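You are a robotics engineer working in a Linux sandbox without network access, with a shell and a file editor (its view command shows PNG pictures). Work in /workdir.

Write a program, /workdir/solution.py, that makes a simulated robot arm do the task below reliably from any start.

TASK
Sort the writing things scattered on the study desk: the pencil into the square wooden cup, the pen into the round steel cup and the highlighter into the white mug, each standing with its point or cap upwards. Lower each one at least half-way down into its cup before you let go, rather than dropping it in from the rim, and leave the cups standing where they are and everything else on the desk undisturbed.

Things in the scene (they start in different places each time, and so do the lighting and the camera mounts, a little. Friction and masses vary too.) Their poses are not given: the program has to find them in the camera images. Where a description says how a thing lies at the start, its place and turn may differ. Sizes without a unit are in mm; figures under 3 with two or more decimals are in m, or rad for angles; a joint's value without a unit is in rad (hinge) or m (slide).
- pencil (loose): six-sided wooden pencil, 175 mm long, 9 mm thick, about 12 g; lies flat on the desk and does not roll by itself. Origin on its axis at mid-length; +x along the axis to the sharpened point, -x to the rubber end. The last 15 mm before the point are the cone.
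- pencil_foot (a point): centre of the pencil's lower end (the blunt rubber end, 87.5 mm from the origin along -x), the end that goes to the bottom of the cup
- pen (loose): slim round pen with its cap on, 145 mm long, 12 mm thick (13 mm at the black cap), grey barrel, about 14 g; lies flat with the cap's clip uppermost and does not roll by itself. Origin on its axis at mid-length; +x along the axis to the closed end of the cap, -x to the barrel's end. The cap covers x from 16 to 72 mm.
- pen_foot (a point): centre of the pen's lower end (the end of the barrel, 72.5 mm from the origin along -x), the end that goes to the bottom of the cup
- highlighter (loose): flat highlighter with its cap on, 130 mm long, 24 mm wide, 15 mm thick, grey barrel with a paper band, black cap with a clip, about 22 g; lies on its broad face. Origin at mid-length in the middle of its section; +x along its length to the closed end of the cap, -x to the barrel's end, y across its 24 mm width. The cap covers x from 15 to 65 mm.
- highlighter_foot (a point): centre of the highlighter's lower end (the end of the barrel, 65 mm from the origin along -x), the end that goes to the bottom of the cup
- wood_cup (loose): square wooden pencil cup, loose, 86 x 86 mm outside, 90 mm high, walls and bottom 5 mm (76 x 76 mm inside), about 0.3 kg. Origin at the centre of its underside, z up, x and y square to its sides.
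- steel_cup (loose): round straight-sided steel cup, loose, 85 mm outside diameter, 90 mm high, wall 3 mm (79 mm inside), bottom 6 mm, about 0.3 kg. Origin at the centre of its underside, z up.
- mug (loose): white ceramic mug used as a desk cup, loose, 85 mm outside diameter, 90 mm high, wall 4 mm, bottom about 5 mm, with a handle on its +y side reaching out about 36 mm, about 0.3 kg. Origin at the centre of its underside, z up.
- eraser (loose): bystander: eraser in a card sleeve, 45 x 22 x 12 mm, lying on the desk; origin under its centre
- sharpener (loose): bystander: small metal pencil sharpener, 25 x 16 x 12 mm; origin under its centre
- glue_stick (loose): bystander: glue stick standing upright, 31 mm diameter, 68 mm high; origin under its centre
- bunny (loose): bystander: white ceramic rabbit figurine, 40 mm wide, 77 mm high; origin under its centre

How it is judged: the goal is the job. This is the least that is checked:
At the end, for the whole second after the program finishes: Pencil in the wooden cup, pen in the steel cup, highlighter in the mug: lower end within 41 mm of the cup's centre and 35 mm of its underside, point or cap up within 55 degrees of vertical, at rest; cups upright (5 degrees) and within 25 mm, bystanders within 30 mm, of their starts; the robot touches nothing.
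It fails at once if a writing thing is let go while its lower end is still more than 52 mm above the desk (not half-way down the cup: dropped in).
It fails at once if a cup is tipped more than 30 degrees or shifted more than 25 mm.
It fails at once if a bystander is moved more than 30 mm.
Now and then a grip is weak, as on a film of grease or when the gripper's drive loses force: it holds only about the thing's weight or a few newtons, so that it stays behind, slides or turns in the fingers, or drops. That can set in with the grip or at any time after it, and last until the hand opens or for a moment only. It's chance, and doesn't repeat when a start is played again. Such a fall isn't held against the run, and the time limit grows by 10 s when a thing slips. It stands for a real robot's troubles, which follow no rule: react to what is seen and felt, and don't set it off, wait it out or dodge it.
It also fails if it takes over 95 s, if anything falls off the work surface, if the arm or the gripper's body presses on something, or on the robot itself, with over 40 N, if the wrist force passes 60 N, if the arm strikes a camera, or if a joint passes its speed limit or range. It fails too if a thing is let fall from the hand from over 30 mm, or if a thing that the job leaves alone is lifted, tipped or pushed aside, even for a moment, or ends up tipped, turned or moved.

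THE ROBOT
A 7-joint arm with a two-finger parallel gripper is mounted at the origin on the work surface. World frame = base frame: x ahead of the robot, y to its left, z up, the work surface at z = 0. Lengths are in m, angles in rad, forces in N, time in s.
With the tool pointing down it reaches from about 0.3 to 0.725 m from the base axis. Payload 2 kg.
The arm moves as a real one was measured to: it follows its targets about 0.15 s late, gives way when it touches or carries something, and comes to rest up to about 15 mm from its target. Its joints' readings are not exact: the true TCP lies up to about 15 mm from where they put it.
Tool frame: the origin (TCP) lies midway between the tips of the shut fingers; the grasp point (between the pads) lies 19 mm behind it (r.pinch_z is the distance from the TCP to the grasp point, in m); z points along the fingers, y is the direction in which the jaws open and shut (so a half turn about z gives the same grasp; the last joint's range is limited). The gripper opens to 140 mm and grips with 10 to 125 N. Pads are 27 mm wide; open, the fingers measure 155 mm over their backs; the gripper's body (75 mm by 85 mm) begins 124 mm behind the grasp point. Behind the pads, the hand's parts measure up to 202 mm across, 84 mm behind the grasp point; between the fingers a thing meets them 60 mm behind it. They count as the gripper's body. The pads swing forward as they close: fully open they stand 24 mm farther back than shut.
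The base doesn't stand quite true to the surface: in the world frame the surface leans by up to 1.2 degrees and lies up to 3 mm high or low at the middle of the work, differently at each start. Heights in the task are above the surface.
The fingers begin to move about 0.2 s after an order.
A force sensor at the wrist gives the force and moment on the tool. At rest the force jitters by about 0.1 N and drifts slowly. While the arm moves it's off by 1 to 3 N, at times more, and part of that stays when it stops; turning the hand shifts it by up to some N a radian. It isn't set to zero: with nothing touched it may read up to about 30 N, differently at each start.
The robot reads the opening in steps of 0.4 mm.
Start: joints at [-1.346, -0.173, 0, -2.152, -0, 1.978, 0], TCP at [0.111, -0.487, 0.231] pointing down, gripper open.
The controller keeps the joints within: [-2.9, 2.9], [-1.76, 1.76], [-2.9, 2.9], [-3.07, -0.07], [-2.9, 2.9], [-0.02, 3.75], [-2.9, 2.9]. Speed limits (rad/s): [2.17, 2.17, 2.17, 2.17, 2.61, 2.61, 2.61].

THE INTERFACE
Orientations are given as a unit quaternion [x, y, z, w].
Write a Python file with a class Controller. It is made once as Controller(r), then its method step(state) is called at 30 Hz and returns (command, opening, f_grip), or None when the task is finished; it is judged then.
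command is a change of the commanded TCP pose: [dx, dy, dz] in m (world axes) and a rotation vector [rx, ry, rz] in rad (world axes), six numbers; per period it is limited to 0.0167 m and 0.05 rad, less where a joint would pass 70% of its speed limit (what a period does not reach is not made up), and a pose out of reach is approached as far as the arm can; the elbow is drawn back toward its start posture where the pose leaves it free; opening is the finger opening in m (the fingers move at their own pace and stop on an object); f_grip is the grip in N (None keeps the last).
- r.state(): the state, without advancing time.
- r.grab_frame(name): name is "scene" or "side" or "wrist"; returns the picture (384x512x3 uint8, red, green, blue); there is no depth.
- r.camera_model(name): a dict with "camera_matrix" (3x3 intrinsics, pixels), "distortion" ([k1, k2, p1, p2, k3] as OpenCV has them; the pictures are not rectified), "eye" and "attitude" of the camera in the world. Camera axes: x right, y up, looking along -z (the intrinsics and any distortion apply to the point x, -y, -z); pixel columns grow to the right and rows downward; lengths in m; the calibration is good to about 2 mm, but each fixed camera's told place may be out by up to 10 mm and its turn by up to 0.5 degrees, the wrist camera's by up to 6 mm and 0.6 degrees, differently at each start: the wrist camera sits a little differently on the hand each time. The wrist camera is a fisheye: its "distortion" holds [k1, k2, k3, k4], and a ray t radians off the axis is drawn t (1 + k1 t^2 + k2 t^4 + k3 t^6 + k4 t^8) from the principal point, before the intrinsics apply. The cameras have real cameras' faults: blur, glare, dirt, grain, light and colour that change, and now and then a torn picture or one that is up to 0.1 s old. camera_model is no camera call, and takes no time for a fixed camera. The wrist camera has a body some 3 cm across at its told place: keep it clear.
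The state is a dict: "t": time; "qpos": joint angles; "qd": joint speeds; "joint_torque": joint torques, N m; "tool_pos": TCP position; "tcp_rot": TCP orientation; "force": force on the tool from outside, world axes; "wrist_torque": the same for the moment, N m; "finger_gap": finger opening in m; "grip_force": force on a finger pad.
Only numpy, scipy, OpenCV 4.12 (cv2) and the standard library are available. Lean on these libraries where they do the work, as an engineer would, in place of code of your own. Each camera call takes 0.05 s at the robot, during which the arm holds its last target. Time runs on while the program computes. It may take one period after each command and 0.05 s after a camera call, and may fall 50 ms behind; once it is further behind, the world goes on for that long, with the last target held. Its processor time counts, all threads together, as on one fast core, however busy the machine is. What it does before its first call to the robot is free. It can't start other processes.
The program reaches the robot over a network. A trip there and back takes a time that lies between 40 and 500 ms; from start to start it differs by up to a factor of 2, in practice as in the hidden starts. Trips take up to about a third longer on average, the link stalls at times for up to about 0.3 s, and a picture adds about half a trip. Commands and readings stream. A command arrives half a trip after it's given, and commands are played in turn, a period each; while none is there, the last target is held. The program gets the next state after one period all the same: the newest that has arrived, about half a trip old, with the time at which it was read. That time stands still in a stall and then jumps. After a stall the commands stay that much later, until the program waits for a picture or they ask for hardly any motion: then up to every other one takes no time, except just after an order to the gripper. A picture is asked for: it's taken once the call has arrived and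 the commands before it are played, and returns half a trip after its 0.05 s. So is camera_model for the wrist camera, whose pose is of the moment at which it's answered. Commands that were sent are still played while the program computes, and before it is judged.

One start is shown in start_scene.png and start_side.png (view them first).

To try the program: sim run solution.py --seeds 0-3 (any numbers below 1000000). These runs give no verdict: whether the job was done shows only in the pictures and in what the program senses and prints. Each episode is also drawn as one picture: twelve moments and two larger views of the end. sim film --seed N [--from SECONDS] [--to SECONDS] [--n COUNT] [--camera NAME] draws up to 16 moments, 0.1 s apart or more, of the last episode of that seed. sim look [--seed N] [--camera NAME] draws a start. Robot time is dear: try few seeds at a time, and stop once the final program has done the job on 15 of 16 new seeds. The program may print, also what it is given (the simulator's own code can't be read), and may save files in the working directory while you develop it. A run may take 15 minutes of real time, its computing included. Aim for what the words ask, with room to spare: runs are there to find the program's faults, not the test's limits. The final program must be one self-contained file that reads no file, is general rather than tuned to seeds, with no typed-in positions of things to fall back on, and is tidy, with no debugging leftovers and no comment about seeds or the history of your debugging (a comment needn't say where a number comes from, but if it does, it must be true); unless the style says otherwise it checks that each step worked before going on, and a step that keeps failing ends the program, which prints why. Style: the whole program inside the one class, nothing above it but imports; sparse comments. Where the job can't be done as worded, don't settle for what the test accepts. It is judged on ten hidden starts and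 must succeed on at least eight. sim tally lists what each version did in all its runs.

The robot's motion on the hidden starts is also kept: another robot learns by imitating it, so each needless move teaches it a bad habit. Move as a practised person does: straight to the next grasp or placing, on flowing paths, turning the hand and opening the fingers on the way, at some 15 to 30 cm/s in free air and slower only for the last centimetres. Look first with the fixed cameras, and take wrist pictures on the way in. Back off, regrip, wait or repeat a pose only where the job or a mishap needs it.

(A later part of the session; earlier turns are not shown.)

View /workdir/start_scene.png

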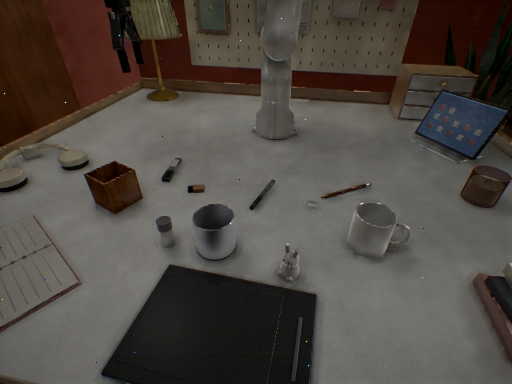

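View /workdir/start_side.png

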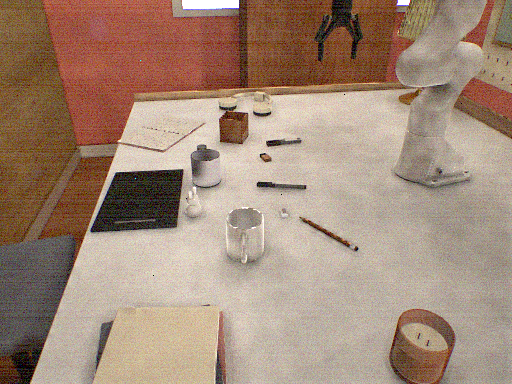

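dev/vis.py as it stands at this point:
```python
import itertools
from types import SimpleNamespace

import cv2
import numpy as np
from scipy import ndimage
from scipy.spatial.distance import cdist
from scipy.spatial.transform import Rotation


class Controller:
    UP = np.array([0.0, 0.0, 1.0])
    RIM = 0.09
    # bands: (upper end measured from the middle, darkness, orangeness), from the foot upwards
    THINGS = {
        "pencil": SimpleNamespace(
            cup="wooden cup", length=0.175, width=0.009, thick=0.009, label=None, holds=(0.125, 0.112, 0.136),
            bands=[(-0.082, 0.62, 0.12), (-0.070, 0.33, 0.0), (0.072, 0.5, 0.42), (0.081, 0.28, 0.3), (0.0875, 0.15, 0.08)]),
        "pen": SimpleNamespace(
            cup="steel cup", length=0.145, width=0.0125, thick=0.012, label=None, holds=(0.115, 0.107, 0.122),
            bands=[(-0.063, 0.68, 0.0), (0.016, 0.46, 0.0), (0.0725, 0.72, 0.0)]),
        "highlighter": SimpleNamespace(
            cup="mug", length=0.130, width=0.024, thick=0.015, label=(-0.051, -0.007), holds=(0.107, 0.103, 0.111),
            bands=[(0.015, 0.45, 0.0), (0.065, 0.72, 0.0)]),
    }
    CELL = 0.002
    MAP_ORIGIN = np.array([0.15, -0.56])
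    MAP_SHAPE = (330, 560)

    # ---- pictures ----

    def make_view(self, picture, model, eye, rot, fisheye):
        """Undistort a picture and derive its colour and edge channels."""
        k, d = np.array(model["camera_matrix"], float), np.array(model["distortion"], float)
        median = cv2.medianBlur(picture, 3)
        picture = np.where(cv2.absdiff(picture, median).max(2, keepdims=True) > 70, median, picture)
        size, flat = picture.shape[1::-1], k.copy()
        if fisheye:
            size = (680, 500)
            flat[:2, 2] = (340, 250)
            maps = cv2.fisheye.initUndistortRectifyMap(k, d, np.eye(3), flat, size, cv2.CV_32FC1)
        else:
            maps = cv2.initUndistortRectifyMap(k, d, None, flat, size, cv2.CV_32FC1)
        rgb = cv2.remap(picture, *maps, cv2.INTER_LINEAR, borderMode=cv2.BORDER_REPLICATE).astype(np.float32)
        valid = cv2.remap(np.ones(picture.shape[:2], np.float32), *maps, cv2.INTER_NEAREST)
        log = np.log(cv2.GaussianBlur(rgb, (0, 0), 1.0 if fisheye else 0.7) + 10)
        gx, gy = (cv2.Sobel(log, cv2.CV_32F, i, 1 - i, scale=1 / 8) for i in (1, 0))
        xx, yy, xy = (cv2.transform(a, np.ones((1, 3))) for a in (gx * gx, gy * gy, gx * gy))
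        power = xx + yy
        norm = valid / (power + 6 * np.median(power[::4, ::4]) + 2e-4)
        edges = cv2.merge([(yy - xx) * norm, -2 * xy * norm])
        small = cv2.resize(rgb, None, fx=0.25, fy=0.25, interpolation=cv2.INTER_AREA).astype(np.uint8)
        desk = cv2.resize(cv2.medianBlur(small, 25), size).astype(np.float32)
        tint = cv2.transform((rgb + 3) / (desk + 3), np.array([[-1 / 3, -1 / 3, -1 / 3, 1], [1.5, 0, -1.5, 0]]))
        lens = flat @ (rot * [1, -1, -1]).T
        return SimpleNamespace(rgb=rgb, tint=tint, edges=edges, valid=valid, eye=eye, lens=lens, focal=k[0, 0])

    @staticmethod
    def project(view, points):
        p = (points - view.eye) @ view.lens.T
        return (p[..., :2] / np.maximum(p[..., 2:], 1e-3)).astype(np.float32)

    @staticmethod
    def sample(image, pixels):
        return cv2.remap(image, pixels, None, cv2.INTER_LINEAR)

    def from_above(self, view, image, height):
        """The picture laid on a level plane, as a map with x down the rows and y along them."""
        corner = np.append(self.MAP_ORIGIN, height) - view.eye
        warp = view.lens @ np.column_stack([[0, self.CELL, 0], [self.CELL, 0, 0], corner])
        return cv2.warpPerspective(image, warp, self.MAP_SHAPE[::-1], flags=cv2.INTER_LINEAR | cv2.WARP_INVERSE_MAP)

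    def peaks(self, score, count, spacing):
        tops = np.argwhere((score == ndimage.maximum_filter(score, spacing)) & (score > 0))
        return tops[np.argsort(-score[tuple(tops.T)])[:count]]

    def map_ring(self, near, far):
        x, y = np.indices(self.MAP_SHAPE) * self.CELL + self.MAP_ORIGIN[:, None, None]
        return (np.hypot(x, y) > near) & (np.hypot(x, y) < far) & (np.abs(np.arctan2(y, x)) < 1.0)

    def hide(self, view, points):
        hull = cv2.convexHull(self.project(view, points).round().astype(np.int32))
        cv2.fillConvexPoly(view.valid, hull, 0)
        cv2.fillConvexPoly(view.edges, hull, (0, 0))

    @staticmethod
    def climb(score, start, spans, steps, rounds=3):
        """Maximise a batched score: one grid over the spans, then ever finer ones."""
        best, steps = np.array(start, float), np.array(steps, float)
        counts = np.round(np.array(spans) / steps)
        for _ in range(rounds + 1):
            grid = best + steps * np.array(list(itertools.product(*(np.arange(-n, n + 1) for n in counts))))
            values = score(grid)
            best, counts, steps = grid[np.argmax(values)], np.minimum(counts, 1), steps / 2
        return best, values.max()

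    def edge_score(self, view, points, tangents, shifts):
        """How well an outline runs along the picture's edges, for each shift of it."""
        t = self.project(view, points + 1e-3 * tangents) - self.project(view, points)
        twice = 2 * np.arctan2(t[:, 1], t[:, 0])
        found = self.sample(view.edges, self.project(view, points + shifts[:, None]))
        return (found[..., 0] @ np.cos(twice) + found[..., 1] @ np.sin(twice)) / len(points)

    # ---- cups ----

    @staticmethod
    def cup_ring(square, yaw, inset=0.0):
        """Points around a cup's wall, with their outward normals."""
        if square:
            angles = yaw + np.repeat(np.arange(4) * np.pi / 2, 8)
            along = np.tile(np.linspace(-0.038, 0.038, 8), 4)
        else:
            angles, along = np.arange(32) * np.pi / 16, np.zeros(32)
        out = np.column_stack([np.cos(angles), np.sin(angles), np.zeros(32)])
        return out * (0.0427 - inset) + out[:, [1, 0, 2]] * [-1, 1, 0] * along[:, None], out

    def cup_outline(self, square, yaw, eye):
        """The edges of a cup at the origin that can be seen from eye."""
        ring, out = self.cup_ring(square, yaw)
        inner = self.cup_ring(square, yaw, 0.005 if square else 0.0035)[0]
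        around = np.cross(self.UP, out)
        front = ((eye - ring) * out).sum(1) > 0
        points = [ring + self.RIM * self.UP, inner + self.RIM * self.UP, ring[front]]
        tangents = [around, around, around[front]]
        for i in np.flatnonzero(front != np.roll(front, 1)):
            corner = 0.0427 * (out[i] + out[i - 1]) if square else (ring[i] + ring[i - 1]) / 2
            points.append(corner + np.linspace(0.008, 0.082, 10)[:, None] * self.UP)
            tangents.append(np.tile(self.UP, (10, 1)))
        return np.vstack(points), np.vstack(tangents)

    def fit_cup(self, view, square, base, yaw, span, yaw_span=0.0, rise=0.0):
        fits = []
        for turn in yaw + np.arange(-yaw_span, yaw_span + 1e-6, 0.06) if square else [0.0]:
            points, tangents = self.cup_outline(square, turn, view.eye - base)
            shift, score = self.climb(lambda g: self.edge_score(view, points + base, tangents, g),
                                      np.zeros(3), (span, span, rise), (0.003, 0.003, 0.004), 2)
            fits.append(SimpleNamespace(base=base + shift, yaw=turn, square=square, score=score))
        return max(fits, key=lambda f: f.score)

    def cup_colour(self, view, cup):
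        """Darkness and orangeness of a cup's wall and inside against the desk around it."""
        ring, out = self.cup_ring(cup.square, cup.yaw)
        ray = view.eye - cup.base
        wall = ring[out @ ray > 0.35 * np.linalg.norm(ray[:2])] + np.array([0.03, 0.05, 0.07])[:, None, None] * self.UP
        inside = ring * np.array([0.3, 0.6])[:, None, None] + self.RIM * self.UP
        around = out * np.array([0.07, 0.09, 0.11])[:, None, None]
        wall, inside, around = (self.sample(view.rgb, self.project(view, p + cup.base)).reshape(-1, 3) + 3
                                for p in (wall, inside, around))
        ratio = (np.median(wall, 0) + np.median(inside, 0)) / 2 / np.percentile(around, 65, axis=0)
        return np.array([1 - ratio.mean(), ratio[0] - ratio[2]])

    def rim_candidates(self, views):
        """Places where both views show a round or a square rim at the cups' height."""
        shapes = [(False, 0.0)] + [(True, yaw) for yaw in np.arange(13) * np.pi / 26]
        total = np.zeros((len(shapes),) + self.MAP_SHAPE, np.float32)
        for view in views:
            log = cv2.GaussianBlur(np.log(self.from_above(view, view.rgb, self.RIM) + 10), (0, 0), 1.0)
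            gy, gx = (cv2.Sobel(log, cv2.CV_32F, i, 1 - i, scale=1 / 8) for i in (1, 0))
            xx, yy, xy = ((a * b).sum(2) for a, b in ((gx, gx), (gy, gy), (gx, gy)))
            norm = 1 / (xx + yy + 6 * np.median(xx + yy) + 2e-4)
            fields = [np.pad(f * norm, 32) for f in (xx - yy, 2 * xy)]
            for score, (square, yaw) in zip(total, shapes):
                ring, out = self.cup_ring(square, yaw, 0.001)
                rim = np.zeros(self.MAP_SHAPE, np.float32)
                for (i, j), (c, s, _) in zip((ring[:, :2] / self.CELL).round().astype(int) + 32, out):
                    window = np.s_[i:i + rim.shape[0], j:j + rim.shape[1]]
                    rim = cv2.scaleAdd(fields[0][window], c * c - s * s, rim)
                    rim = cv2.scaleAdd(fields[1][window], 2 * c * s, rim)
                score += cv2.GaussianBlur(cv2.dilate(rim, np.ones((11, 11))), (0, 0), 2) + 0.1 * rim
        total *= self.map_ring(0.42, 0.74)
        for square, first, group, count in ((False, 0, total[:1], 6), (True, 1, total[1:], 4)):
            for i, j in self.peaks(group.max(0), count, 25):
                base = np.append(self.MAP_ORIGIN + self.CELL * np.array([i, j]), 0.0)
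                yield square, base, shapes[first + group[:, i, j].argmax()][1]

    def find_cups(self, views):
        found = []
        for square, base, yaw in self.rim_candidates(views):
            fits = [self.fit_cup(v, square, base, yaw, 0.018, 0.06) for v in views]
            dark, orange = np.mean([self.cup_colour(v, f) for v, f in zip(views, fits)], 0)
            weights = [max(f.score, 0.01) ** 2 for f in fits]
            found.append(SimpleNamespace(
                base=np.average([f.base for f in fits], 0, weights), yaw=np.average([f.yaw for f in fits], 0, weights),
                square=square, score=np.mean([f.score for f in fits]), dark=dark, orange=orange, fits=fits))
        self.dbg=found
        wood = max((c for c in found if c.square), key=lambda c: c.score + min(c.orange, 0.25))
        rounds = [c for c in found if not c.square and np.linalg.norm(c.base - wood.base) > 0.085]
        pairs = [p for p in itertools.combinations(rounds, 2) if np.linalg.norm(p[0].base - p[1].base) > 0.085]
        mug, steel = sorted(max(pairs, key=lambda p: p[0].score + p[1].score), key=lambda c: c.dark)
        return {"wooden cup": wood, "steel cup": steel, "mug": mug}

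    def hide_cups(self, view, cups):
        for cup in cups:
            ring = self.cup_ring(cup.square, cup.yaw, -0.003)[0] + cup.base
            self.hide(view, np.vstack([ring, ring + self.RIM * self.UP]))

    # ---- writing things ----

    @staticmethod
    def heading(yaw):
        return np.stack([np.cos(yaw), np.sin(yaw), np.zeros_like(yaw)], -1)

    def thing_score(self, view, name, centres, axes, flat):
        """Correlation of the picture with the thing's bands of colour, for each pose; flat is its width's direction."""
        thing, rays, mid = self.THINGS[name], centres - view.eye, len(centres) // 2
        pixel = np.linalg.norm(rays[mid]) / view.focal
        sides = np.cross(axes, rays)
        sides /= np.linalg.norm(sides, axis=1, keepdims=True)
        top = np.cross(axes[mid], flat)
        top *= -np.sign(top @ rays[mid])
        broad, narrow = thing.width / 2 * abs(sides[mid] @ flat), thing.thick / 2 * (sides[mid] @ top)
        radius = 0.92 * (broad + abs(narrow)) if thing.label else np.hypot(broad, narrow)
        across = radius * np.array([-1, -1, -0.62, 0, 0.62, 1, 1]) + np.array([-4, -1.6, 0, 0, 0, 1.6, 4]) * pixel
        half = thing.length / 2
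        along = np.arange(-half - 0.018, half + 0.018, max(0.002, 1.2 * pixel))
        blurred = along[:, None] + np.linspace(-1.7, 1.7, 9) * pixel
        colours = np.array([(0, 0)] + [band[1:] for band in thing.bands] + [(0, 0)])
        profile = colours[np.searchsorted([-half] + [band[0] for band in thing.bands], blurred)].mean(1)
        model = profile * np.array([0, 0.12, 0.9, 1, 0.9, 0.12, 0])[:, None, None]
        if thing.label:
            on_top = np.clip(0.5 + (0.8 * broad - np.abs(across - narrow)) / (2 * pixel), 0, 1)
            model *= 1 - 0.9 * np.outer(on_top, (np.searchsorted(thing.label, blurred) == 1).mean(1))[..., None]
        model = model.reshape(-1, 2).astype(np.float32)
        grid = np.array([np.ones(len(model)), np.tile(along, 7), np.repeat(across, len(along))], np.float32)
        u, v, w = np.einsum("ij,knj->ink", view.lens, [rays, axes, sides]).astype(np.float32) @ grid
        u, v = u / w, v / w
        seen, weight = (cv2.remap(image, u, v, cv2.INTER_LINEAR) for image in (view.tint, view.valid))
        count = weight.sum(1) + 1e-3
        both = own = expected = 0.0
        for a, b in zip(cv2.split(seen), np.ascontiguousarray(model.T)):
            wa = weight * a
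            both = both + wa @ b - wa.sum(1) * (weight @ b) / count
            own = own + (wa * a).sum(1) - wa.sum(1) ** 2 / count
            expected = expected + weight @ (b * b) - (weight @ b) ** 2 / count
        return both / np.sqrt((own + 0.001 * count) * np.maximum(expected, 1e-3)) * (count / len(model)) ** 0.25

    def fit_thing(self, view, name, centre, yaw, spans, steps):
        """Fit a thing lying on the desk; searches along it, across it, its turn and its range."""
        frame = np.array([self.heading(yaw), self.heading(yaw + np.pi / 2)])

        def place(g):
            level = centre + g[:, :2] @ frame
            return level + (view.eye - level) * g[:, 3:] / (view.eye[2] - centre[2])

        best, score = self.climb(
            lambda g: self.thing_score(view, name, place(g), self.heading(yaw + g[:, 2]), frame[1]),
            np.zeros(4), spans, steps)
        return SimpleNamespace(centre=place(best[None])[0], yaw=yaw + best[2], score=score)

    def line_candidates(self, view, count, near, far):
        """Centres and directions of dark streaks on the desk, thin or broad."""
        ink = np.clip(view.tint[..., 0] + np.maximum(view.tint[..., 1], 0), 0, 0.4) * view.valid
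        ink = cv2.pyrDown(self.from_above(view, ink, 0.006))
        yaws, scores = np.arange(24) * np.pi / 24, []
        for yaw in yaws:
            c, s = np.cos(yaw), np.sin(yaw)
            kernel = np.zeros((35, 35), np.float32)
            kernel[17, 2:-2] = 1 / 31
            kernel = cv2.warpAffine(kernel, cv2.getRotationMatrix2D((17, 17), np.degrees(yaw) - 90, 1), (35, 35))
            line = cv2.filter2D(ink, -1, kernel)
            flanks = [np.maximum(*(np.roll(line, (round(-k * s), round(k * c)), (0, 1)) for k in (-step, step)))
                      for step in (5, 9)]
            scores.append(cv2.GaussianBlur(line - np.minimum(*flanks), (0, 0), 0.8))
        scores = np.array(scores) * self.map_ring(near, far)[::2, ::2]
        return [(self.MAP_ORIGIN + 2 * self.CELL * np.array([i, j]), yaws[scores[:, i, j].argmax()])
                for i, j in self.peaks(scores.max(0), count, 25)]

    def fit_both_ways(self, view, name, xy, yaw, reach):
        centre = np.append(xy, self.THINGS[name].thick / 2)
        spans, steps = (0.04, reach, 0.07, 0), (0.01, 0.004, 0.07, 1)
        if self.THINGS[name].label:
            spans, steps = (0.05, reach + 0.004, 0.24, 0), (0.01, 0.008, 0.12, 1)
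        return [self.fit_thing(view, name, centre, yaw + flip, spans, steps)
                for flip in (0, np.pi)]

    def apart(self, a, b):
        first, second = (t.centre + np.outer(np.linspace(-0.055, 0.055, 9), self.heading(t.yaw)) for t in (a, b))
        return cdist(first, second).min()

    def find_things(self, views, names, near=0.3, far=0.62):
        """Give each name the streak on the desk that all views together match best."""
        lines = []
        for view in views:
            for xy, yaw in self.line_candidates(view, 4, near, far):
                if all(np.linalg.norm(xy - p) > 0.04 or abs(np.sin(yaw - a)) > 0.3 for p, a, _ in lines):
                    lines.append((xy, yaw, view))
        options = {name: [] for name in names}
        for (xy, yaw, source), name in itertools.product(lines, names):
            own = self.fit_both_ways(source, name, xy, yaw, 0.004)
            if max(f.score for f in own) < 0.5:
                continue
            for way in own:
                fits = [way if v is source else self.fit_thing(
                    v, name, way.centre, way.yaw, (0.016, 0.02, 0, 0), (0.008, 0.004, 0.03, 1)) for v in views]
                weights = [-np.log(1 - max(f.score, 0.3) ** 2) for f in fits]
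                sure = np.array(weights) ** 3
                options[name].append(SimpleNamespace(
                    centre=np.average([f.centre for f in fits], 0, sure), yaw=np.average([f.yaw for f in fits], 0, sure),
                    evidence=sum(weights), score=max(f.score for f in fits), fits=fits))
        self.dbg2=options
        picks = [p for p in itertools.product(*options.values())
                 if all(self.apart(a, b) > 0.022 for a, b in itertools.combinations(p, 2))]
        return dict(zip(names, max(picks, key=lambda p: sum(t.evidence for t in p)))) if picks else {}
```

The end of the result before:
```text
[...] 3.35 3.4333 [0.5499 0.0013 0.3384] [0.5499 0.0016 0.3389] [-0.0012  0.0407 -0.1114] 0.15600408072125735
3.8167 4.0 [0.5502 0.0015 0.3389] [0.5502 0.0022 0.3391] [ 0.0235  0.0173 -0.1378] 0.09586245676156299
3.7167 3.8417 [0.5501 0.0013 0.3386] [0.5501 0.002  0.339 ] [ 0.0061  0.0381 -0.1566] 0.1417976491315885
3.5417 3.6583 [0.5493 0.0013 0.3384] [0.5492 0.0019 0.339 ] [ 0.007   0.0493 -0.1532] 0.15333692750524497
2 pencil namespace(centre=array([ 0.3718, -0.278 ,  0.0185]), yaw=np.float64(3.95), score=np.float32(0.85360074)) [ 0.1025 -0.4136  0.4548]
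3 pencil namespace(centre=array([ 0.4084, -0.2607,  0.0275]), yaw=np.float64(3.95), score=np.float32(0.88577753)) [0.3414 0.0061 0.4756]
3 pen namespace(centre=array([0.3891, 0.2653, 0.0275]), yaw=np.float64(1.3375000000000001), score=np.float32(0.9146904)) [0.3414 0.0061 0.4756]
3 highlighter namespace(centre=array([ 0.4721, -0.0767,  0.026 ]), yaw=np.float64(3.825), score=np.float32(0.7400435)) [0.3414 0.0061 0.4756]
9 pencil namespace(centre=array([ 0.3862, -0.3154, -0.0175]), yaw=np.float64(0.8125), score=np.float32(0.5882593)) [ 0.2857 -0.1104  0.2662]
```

```bash
cd /workdir; python3 - <<'E'
s=open('dev/vis.py').read()
# shared shifted-window sum
s=s.replace('''    def map_ring(''','''    @staticmethod
    def stencil(padded, pad, offsets, weights):
        """Weighted sum of a padded map shifted by each of the offsets."""
        rows, cols = np.subtract(padded.shape, 2 * pad)
        total = np.zeros((rows, cols), np.float32)
        for (i, j), weight in zip(offsets.round().astype(int) + pad, weights):
            cv2.scaleAdd(padded[i:i + rows, j:j + cols], weight, total, total)
        return total

    def map_ring(''')
a=s.index("                rim = np.zeros(self.MAP"); b=s.index("                score += cv2.G")
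s=s[:a]+'''                twice = 2 * np.arctan2(out[:, 1], out[:, 0])
                rim = sum(self.stencil(field, 32, ring[:, :2] / self.CELL, wave(twice))
                          for field, wave in zip(fields, (np.cos, np.sin)))
'''+s[b:]
a=s.index("            kernel = np.zeros((35"); b=s.index("            flanks =")
s=s[:a]+'''            line = self.stencil(ink, 16, np.outer(np.arange(-15, 16), (c, s)), np.full(31, 1 / 31))
'''+s[b:]
s=s.replace("ink = cv2.pyrDown(self.from_above(view, ink, 0.006))","ink = np.pad(cv2.pyrDown(self.from_above(view, ink, 0.006)), 16)")
s=s.replace("        top = np.cross(axes[mid], flat)","        sides *= np.linalg.norm(rays, axis=1, keepdims=True) / np.linalg.norm(rays[mid])\n        top = np.cross(axes[mid], flat)")
s=s.replace("        self.dbg=found\n","").replace("        self.dbg2=options\n","")
s=s.replace('''        first, second = (t.centre + np.outer(np.linspace(-0.055, 0.055, 9), self.heading(t.yaw)) for t in (a, b))
        return cdist(first, second).min()''','''        return cdist(a.spine, b.spine).min()''')
a=s.index("                options[name].append("); b=s.index("        picks = [")
s=s[:a]+'''                centre, turn = (np.average([getattr(f, key) for f in fits], 0, sure) for key in ("centre", "yaw"))
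                options[name].append(SimpleNamespace(
                    centre=centre, yaw=turn, evidence=sum(weights), score=max(f.score for f in fits),
                    spine=centre + np.outer(np.linspace(-0.055, 0.055, 9), self.heading(turn))))
'''+s[b:]
s=s.replace('''    def apart(self, a, b):
        return cdist(a.spine, b.spine).min()

''','').replace("self.apart(a, b) >","cdist(a.spine, b.spine).min() >")
s=s.replace('''
    # ---- pictures ----
''','''    DT = 1 / 30
    # modified Denavit-Hartenberg rows (a, d, alpha); the last reaches to the TCP
    LINKS = [(0, 0.333, 0), (0, 0, -np.pi / 2), (0, 0.316, np.pi / 2), (0.0825, 0, np.pi / 2),
             (-0.0825, 0.384, -np.pi / 2), (0, 0, np.pi / 2), (0.088, 0.3509, np.pi / 2)]
    JOINT_LOW = np.array([-2.7, -1.0, -2.7, -2.97, -2.7, 1.0, -2.78])
    JOINT_HIGH = np.array([2.7, 1.6, 2.7, -0.7, 2.7, 3.62, 2.78])
    JOINT_SPEED = 0.55 * np.array([2.17] * 4 + [2.61] * 3)
    SPEED, TURN_SPEED, CREEP, RAMP = 0.28, 1.35, 0.025, 0.4
    PAD = 0.0135
    GRIP = 40.0
    TRIES = 4

    def __init__(self, r):
        cv2.setNumThreads(1)
        self.r = r
        self.opening = 0.14
        self.script = self.run()

    def step(self, state):
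        self.state = state
        try:
            return next(self.script), self.opening, self.GRIP
        except StopIteration:
            return None
        except RuntimeError as reason:
            print("stopped:", reason)
            return None

    def note(self, *a):
        pass

    # ---- pictures ----
''')
s+='''
    # ---- the arm; a pose is x, y, z, yaw, pitch, roll, with no pitch or roll when the tool points down ----

    @staticmethod
    def attitude(poses):
        angles = np.reshape(poses, (-1, 6))[:, 3:] * [1, -1, 1] + [0, 0, np.pi]
        return Rotation.from_euler("ZYX", angles).as_matrix().reshape(np.shape(poses)[:-1] + (3, 3))

    @staticmethod
    def wrap(angle):
        return (angle + np.pi) % (2 * np.pi) - np.pi

    def measured_pose(self):
        angles = Rotation.from_quat(self.state["tcp_rot"]).as_euler("ZYX") * [1, -1, 1] - [0, 0, np.pi]
        return np.append(self.state["tool_pos"], self.pose[3:] + self.wrap(angles - self.pose[3:]))

    def kinematics(self, q):
        frame, frames = np.eye(4), []
        for (a, d, alpha), c, s in zip(self.LINKS, np.cos(q.T), np.sin(q.T)):
            ca, sa, one = np.cos(alpha), np.sin(alpha), np.ones(len(q))
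            link = [[c, -s, 0 * one, a * one], [s * ca, c * ca, -sa * one, -sa * d * one],
                    [s * sa, c * sa, ca * one, ca * d * one], [0 * one, 0 * one, 0 * one, one]]
            frame = frame @ np.transpose(link, (2, 0, 1))
            frames.append(frame)
        axes, origins = (np.stack([f[:, :3, k] for f in frames], 1) for k in (2, 3))
        return frame, np.concatenate([np.cross(axes, origins[:, -1:] - origins), axes], 2).transpose(0, 2, 1)

    def predict_joints(self, paths):
        """The joint angles with which the robot's own controller would follow each path."""
        q, trace, rots = np.tile(self.state["qpos"], (len(paths), 1)), [], self.attitude(paths)
        for k in range(paths.shape[1]):
            for pull in (0.08, 0.0):
                frame, jac = self.kinematics(q)
                turn = Rotation.from_matrix(rots[:, k] @ frame[:, :3, :3].transpose(0, 2, 1)).as_rotvec()
                drift = (pull * (self.home - q) * [0, 1, 1, 1, 1, 1, 0])[..., None]
                error = np.hstack([paths[:, k, :3] - frame[:, :3, 3], turn])[..., None] - jac @ drift
                back = jac.transpose(0, 2, 1)
                q = q + (drift + back @ np.linalg.solve(jac @ back + 1e-4 * np.eye(6), error))[..., 0]
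            trace.append(q)
        return np.stack(trace, 1)

    def hand_spheres(self, opening):
        """Centres in the tool frame and radii of spheres that cover the hand, its camera and the wrist."""
        g = opening / 2
        finger = [(x, g + 0.004, z, 0.006) for x in (-0.009, 0.009) for z in (-0.006, -0.024, -0.042)]
        finger += [(0, g + 0.018, -0.068, 0.021), (0, g / 2 + 0.04, -0.102, 0.023), (0, 0.045, -0.138, 0.028)]
        body = [(0, 0, -0.17, 0.05), (0, 0, -0.22, 0.048), (0, 0, -0.28, 0.06), (0, 0, -0.35, 0.07)]
        return np.vstack([finger, np.multiply(finger, [1, -1, 1, 1]), body, np.append(self.mount_eye, 0.03)])

    def obstacles(self, leave_out=None):
        """Upright cylinders (x, y, radius, top) in the frame of the arm's readings."""
        found = [(0, 0, 0.12, 0.45)]
        for cup in self.cups.values():
            if cup is leave_out:
                continue
            x, y, z = cup.base + self.bias
            found.append((x, y, 0.044, z + self.RIM))
            found += [(x + dx, y + dy, radius, z + top) for dx, dy, radius, top in cup.extras]
        return np.array(found)

    def clearance(self, paths, spheres, obstacles):
        centres = paths[..., None, :3] + spheres[:, :3] @ np.swapaxes(self.attitude(paths), -1, -2)
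        x, y, z = np.moveaxis(centres, -1, 0)[..., None]
        out, above = np.hypot(x - obstacles[:, 0], y - obstacles[:, 1]) - obstacles[:, 2], z - obstacles[:, 3]
        gap = np.hypot(np.maximum(out, 0), np.maximum(above, 0)) + np.minimum(np.maximum(out, above), 0)
        return (gap.min(-1) - spheres[:, 3]).min((-1, -2))

    def path_cost(self, paths, spheres, obstacles, room):
        """Travel time plus penalties for nearness to joint limits and to obstacles."""
        joints = self.predict_joints(paths[:, ::4])
        beyond = np.maximum(self.JOINT_LOW - joints, joints - self.JOINT_HIGH).max(1)
        gap = self.clearance(paths[:, ::2], spheres, obstacles)
        seconds = self.step_times(paths[:, ::4], joints, self.SPEED).sum(1)
        return (seconds + (2 * np.maximum(beyond + 0.12, 0) + 100 * np.maximum(beyond, 0)).sum(1)
                + 80 * np.maximum(room - gap, 0) + 600 * np.maximum(0.008 - gap, 0))

    def step_times(self, path, joints, speed):
        move = np.diff(path, axis=-2)
        return np.max([np.linalg.norm(move[..., :3], axis=-1) / speed,
                       np.linalg.norm(move[..., 3:], axis=-1) / self.TURN_SPEED,
                       (np.abs(np.diff(joints, axis=-2)) / self.JOINT_SPEED).max(-1)], 0)

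    @staticmethod
    def curve(start, end, leave, arrive, turning=(0.0, 1.0), count=49):
        """A Bezier path that sets out along leave, comes in from arrive and turns within a span of the way."""
        u = np.linspace(0, 1, count)[:, None]
        controls = np.array([start[:3], start[:3] + leave, end[:3] + arrive, end[:3]])
        places = np.hstack([(1 - u) ** 3, 3 * u * (1 - u) ** 2, 3 * u * u * (1 - u), u ** 3]) @ controls
        share = ndimage.gaussian_filter1d(np.clip((u - turning[0]) / (turning[1] - turning[0]), 0, 1), 2, axis=0)
        share = (share - share[0]) / (share[-1] - share[0])
        return np.hstack([places, start[3:] + share * (end[3:] - start[3:])])

    def command(self, pose, trim):
        turn = Rotation.from_matrix(self.attitude(pose) @ self.attitude(self.pose).T).as_rotvec()
        move = pose[:3] + trim - self.pose[:3] - self.trim
        self.pose, self.trim = pose, trim
        return np.append(move, turn)

    def glide(self, path, speed, end_rate=0.0):
        """Poses along a path, one per period, gathering and shedding speed evenly."""
        joints = self.predict_joints(path[None, ::4])[0]
        joints = interp1d(np.arange(0, len(path), 4), joints, axis=0)(np.arange(len(path)))
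        steps = self.step_times(path, joints, speed)
        clock = np.append(0, np.cumsum(np.maximum(steps, ndimage.gaussian_filter1d(steps, 2)) + 1e-6))
        at, now, rate = interp1d(clock, path, axis=0), 0.0, 0.0
        while now < clock[-1]:
            rate = min(1.0, rate + self.DT / self.RAMP, np.sqrt(end_rate ** 2 + 2 * (clock[-1] - now) / self.RAMP))
            now = min(clock[-1], now + max(rate, 0.05) * self.DT)
            yield at(now)

    def travel(self, path, going=lambda: True):
        """Follow a path through free air; returns False, having slowed to a stop, once going() fails."""
        previous = self.pose
        for pose in self.glide(path, self.SPEED):
            if not going():
                pace = self.pose - previous
                for share in np.linspace(0.85, 0.1, 6):
                    yield self.command(self.pose + share * pace, self.trim)
                return False
            previous = self.pose
            yield self.command(pose, 0.95 * self.trim)
        return True

    def lower(self, path, slow_from, felt):
        """Go down a path, steering out sideways error, and creep below slow_from until felt(force) holds."""
        heights = path[::-1, 2]
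        speed = np.clip(self.CREEP + 4 * (path[1:, 2] - slow_from), self.CREEP, 0.16)
        poses, forces, stamp, patience = self.glide(path, speed, 1.0), [], None, 14
        while patience:
            at, trim = self.state["tool_pos"], self.trim
            if self.state["t"] != stamp:
                stamp = self.state["t"]
                forces.append(self.state["force"])
                error = [at[k] - np.interp(at[2], heights, path[::-1, k]) for k in (0, 1)]
                trim = trim - 2.2 * self.DT * np.append(np.clip(error, -0.012, 0.012), 0)
            if felt(forces[-1] - np.median(forces[-20:-4] or forces[:1], 0)):
                return True
            ahead = self.pose[2] < slow_from and at[2] - self.pose[2] - self.trim[2] > 0.018
            pose = None if ahead else next(poses, None)
            if pose is None:
                patience -= not ahead or not np.abs(self.state["qd"]).max() > 0.01
                pose = self.pose
            yield self.command(pose, trim)
        return False

    def ease_off(self):
        """Take back what was commanded beyond a contact."""
        pose = self.pose.copy()
        pose[2] = self.state["tool_pos"][2] - 0.001
        yield self.command(pose, self.trim * [1, 1, 0])

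    def wait(self, done, seconds):
        for _ in range(round(seconds / self.DT)):
            if done():
                return True
            yield np.zeros(6)
        return done()

    def settle(self):
        """Let the arm catch up with its target, so that a picture and its pose agree."""
        def arrived():
            return np.abs(self.measured_pose() - self.pose)[:3].max() < 0.018 and np.abs(self.state["qd"][3]) < 0.06

        if not (yield from self.wait(arrived, 0.9)):
            error = np.abs(self.measured_pose() - self.pose)
            if error[:3].max() > 0.025 or error[3:].max() > 0.08:
                self.pose = self.measured_pose()

    # ---- looking ----

    def fixed_views(self):
        shots = [(self.r.grab_frame(name), self.r.camera_model(name)) for name in ("scene", "side")]
        self.state = self.r.state()
        self.note("fixed", shots)
        return [self.make_view(picture, model, np.array(model["eye"]),
                               Rotation.from_quat(model["attitude"]).as_matrix(), False) for picture, model in shots]

    def wrist_view(self):
        picture = self.r.grab_frame("wrist")
        self.state = self.r.state()
        at, rot = self.state["tool_pos"], Rotation.from_quat(self.state["tcp_rot"]).as_matrix()
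        self.note("wrist", picture)
        view = self.make_view(picture, self.wrist_model, at + rot @ self.mount_eye, rot @ self.mount_rot, True)
        view.at, view.rot = at, rot
        return view

    def hide_fingers(self, view):
        g = self.state["finger_gap"] / 2
        pad = itertools.product((-0.015, 0.015), (g - 0.001, g + 0.009), (0.0, -0.07))
        links = [(x, y, z) for x in (-0.02, 0.02) for y, z in ((g - 0.001, -0.062), (g + 0.03, -0.062), (0, -0.15), (0.075, -0.15))]
        for part, side in itertools.product((list(pad), links), (1, -1)):
            self.hide(view, view.at + np.multiply(part, [1, side, 1]) @ view.rot.T)

    def calibrate_wrist(self):
        """Read the wrist camera's mount, and correct it by where the open fingertips show."""
        self.wrist_model = self.r.camera_model("wrist")
        rot = self.attitude(self.pose)
        self.mount_eye = rot.T @ (self.wrist_model["eye"] - self.pose[:3])
        self.mount_rot = rot.T @ Rotation.from_quat(self.wrist_model["attitude"]).as_matrix()
        self.note("model", self.wrist_model)
        view = self.wrist_view()

    # ---- picking ----

    def grasp_pose(self, name, place, hold, tilt, yaw):
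        """The pose at which the tilted pads' lower corners rest on the desk, hold from the foot."""
        thing = self.THINGS[name]
        point = place.centre + (hold - thing.length / 2) * self.heading(place.yaw)
        point[2] += self.PAD * np.sin(tilt) - thing.thick / 2
        return np.append(point, [yaw, -tilt, 0.0])

    def grasp_options(self, place):
        """Tilts and yaws to grasp with, the camera on the foot's side, and how much each is disliked."""
        bearing = np.arctan2(place.centre[1], place.centre[0])
        turn = self.wrap(place.yaw - bearing)
        turns = [(turn, 0.0)]
        if abs(turn) > 2.6:
            turns += [(t - np.sign(t) * skew, skew) for t in (turn, turn - np.sign(turn) * 2 * np.pi)
                      for skew in (0.0, 0.07, 0.14, 0.21, 0.3)]
        return [(tilt, bearing + t, 4 * (0.42 - tilt) + 14 * skew)
                for tilt in (0.42, 0.3, 0.17, 0.04) for t, skew in turns if abs(t) < np.pi]

    def descent(self, start, grasp, count=49):
        end = grasp - 0.016 * np.eye(6)[2]
        return self.curve(start, end, (grasp - start)[:3] * [0.5, 0.5, 0.3], 0.55 * (start - end)[2] * self.UP,
                          (0.0, 0.5), count)

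    def approach(self, name, place, leave):
        """Travel to a pose from which the wrist camera sees the whole thing and the grasp lies straight ahead."""
        thing, paths, dislike = self.THINGS[name], [], []
        for (tilt, yaw, cost), back, rise in itertools.product(self.grasp_options(place), (0.05, 0.0), (0.0, 0.07)):
            grasp = self.grasp_pose(name, place, thing.holds[0], tilt, yaw)
            hover = grasp + np.append(back * self.heading(yaw) + 0.115 * self.UP, np.zeros(3))
            way = self.curve(self.pose, hover, leave + rise * self.UP,
                             (0.04 + rise) * self.UP + 0.3 * back * self.heading(yaw), (0.12, 0.92))
            paths.append(np.vstack([way, self.descent(hover, grasp, 17)[1:]]))
            dislike.append(cost + 0.5 * (back == 0))
        paths = np.array(paths)
        costs = self.path_cost(paths, self.hand_spheres(thing.width + 0.03), self.obstacles(self.just_filled), 0.03) + dislike
        path = paths[np.argmin(costs), :49]
        self.note("approach", name, path[-1], costs.min())
        start = self.pose[:3]

        def open_when_clear():
            if np.linalg.norm(self.state["tool_pos"] - start) > 0.06:
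                self.opening = thing.width + 0.036
            return True

        yield from self.travel(path, open_when_clear)
        self.opening, self.just_filled = thing.width + 0.036, None
        yield from self.settle()

    def sight_thing(self, name, place):
        """Measure a lying thing with the wrist camera, in the frame of the arm's readings."""
        view = self.wrist_view()
        self.hide_fingers(view)
        rough = max((self.fit_thing(view, name, place.centre, place.yaw + flip, (0.04, 0.04, 0.14, 0), (0.008, 0.004, 0.07, 1))
                     for flip in (0, np.pi)), key=lambda f: f.score)
        fits = [self.fit_thing(view, name, rough.centre, rough.yaw + flip, (0.012, 0.002, 0.02, 0.016), (0.003, 0.002, 0.02, 0.008))
                for flip in (0, np.pi)]
        self.note("sight", name, place.centre, place.yaw, fits)
        best = max(fits, key=lambda f: f.score)
        best.yaw = place.yaw + self.wrap(best.yaw - place.yaw)
        return (best if best.score > 0.6 else None), view

    def grasp(self, name, place, view):
        """Lower the fingertips to the desk on both sides of the thing and close them; returns the hold or None."""
        thing = self.THINGS[name]
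        self.opening = thing.width + 0.02
        options = [(hold, tilt, yaw, cost + 0.3 * (hold != thing.holds[0]) + 3 * abs(tilt + self.pose[4]))
                   for tilt, yaw, cost in self.grasp_options(place) if abs(yaw - self.pose[3]) < 1 for hold in thing.holds]
        grasps = np.array([self.grasp_pose(name, place, *option[:3]) for option in options])
        paths = np.array([self.descent(self.pose, grasp, 17) for grasp in grasps])
        costs = self.path_cost(paths, self.hand_spheres(self.opening), self.obstacles(), 0.02) + [o[3] for o in options]
        grasp = grasps[np.argmin(costs)]
        self.note("grasp", grasp, options[np.argmin(costs)], costs.min())
        touched = yield from self.lower(self.descent(self.pose, grasp), grasp[2] + 0.006,
                                        lambda force: force[2] > 5 or self.state["grip_force"] > 0.5)
        contact = self.measured_pose()
        self.note("touch", touched, (contact - grasp) * 1000)
        self.opening = 0.0
        yield from self.ease_off()
        yield from self.wait(lambda: self.state["finger_gap"] < thing.width + 0.003, 1.5)
        yield from self.wait(lambda: self.state["grip_force"] > 0.6 * self.GRIP, 0.3)
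        self.note("closed", self.state["finger_gap"], self.state["grip_force"], (self.measured_pose() - grasp) * 1000)
        if not thing.thick - 0.003 < self.state["finger_gap"] < thing.width + 0.003:
            return None
        closed = self.measured_pose()
        desk = closed[2] - self.PAD * np.sin(-closed[4])
        self.bias[2] = desk
        foot = place.centre - thing.length / 2 * self.heading(place.yaw)
        reach = (closed[:3] - foot) @ self.heading(place.yaw)
        axis = np.array([np.cos(closed[4]), 0.0, np.sin(closed[4])])
        pivot = (desk + thing.thick / 2 - closed[2]) * np.array([axis[2], 0.0, -axis[0]])
        return SimpleNamespace(foot=pivot - reach * axis, axis=axis)

    def holding(self, name):
        return self.state["finger_gap"] > self.THINGS[name].thick - 0.004

    # ---- placing ----

    def placing_poses(self, hold, cup, yaw, lean):
        """Poses with the foot above the rim and on the cup's bottom, the top leaning away from the hand."""
        pitch = np.pi / 2 + np.arctan2(hold.axis[2], hold.axis[0]) - lean
        rot = self.attitude(np.array([0, 0, 0, yaw, pitch, 0]))
        floor = cup.base + self.bias + 0.006 * self.UP - rot @ hold.foot
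        low = floor - 0.03 * np.tan(lean) * self.heading(yaw)
        high = floor + 0.115 * self.UP + 0.02 * np.tan(lean) * self.heading(yaw)
        return np.append(high, [yaw, pitch, 0]), np.append(low, [yaw, pitch, 0])

    def carry(self, name, hold):
        """Lift the thing and stand it up on the way to its cup; returns False if it is lost."""
        thing = self.THINGS[name]
        cup = self.cups[thing.cup]
        bearing = np.arctan2(cup.base[1], cup.base[0])
        yaws = cup.yaw + np.arange(-3, 3) * np.pi / 2 if cup.square else bearing + np.arange(-5, 6) * 0.26
        paths, dislike = [], []
        for yaw, lean, rise in itertools.product(yaws[np.abs(yaws - bearing) < 1.6], (0.24, 0.34), (0.15, 0.22, 0.3)):
            high, low = self.placing_poses(hold, cup, yaw, lean)
            way = self.curve(self.pose, high, rise * self.UP, (rise / 2 - 0.04) * self.UP, (0.14, 0.94))
            paths.append(np.vstack([way, np.linspace(high, low, 9)[1:]]))
            dislike.append(4 * (lean - 0.24) + 0.5 * abs(yaw - bearing))
        paths = np.array(paths)
        load = np.column_stack([hold.foot + np.outer(np.linspace(0, thing.length, 6), hold.axis), np.full(6, thing.width / 2)])
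        costs = self.path_cost(paths, self.hand_spheres(thing.width), self.obstacles(cup), 0.035) + dislike
        costs += 150 * np.maximum(0.022 - self.clearance(paths[:, 4:49:2], load, self.obstacles()), 0)
        path = paths[np.argmin(costs), :49]
        self.note("carry", path[-1], costs.min())
        if not (yield from self.travel(path, lambda: self.holding(name))):
            return False
        yield from self.settle()
        return self.holding(name)

    def insert(self, name, hold):
        """Lower the foot to the cup's bottom and let go; returns False if that fails."""
        thing = self.THINGS[name]
        cup = self.cups[thing.cup]
        view = self.wrist_view()
        self.hide_fingers(view)
        seen = self.fit_cup(view, cup.square, cup.base + self.bias, cup.yaw, 0.039)
        seen = self.fit_cup(view, cup.square, seen.base, cup.yaw, 0.009, 0.12, 0.012)
        self.note("cup", name, cup.base, seen.base - cup.base, self.bias.copy(), seen.score, seen.yaw - cup.yaw, hold)
        self.bias = seen.base - cup.base
        yaw = self.pose[3]
        lean = np.pi / 2 + np.arctan2(hold.axis[2], hold.axis[0]) - self.pose[4]
        high, low = self.placing_poses(hold, cup, yaw, lean)
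        end = low - 0.008 * np.eye(6)[2]
        path = self.curve(self.pose, end, (high - self.pose)[:3] * [1.3, 1.3, 0] - 0.008 * self.UP, 0.85 * (high - low)[:3])
        touched = yield from self.lower(path, low[2] + 0.006, lambda force: force[2] > 3.5 or not self.holding(name))
        self.note("bottom", touched, (self.measured_pose() - low) * 1000, self.state["finger_gap"])
        self.opening = thing.width + 0.022
        yield from self.ease_off()
        yield from self.wait(lambda: self.state["finger_gap"] > thing.width + 0.008, 1.5)
        cup.extras.append((*(0.035 * self.heading(yaw)[:2]), 0.05, thing.length))
        self.just_filled = cup
        return True

    # ---- the job ----

    def run(self):
        self.pose, self.trim, self.bias = np.zeros(6), np.zeros(3), np.zeros(3)
        self.pose, self.home, self.just_filled = self.measured_pose(), np.array(self.state["qpos"]), None
        views = self.fixed_views()
        self.calibrate_wrist()
        self.cups = self.find_cups(views)
        for k, view in enumerate(views):
            self.hide_cups(view, [cup.fits[k] for cup in self.cups.values()])
        for label, cup in self.cups.items():
            corners = self.heading(cup.yaw + np.pi / 4 + np.arange(4) * np.pi / 2) * 0.04
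            cup.extras = [(x, y, 0.021, self.RIM) for x, y, _ in corners] if cup.square else []
        self.cups["mug"].extras.append((0, 0, 0.07, 0.07))
        places = self.find_things(views, list(self.THINGS))
        self.note("layout", {n: (p.centre, p.yaw) for n, p in places.items()}, {n: (c.base, c.yaw) for n, c in self.cups.items()})
        leave = np.zeros(3)
        while places:
            name = min(places, key=lambda n: np.linalg.norm(places[n].centre - self.pose[:3]))
            told = places.pop(name)
            place = SimpleNamespace(centre=told.centre + self.bias, yaw=told.yaw)
            yield from self.approach(name, place, leave)
            place, view = self.sight_thing(name, place)
            self.bias = place.centre - told.centre
            hold = yield from self.grasp(name, place, view)
            if hold is None or not (yield from self.carry(name, hold)):
                raise RuntimeError("lost")
            yield from self.insert(name, hold)
            leave = -0.12 * self.attitude(self.pose)[:, 2]
        end = self.pose + np.append(0.7 * leave, np.zeros(3))
        yield from self.travel(self.curve(self.pose, end, leave / 4, -leave / 4))
        yield from self.settle()
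        self.fixed_views()
'''
s=s.replace("from scipy.spatial.distance","from scipy.interpolate import interp1d\nfrom scipy.spatial.distance")
open('solution.py','w').write(s)
E
cat > dev/tail.py <<'E'


import pickle, traceback
Base=Controller
class Controller(Base):
    def __init__(s,r):
        s.notes=[]; s.log=[]; np.set_printoptions(precision=3,suppress=True,linewidth=220); super().__init__(r)
    def note(s,k,*a):
        s.notes.append((k,a,dict(s.state),s.pose.copy()))
        if k not in('fixed','wrist','model','layout'):
            f=lambda x: round(float(x),3) if isinstance(x,(float,np.floating)) else ([f(y) for y in x] if isinstance(x,(list,tuple)) else ([f(v) for v in vars(x).values()] if isinstance(x,SimpleNamespace) else x))
            print('%.1f'%s.state['t'],k,str(f(a)).replace('array','').replace('  ',' '))
    def step(s,st):
        try: out=super().step(st)
        except Exception: print(traceback.format_exc()); out=None
        s.log.append((dict(st),s.pose.copy(),s.trim.copy(),s.opening))
        if out is None:
            key=int(abs(s.notes[0][1][0][0][1]['eye'][1])*1e7); print('key',key)
            pickle.dump((s.log,s.notes),open('/workdir/dev/data/r_%d.pkl'%key,'wb'))
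        return out
E
cat > dev/go.sh <<'E'
cd /workdir; cat solution.py dev/tail.py > dev/try.py; sim run dev/try.py --seeds $1
E
bash dev/go.sh 0
```

```text
seed 0: ran (7.71 s, 1.15 s of it while the program computed)
  peaks (forces smoothed over 0.04 s; joint_speed as a share of its limit): {'wrist_N': 12.23, 'joint_speed': 0.46}
  printed:
    0.9 approach ['pencil', ([ 0.33 , -0.306, 0.121, -2.347, -0.42 , 0.  ]), 1.617]
    3.7 sight ['pencil', ([ 0.392, -0.243, 0.004]), 3.936, [[([ 0.388, -0.265, 0.001]), 3.944, 0.744], [([ 0.38 , -0.273, 0.001]), 7.091, 0.732]]]
    3.7 grasp [([ 0.362, -0.292, 0.003, -2.339, -0.42 , 0.  ]), [0.125, 0.42, -2.339, 0.0], 0.5]
    5.8 touch [True, ([ 0.374, -0.559,  2.606, -10.994,  5.18 , -26.535])]
    6.3 closed [0.006, 39.719, ([ 2.895, -2.727,  4.039, -8.083,  4.974, -19.017])]
    stopped: lost
    key 1209496
seed 0 drawn, picture: /workdir/pics/film_17_0.png
1 run
```

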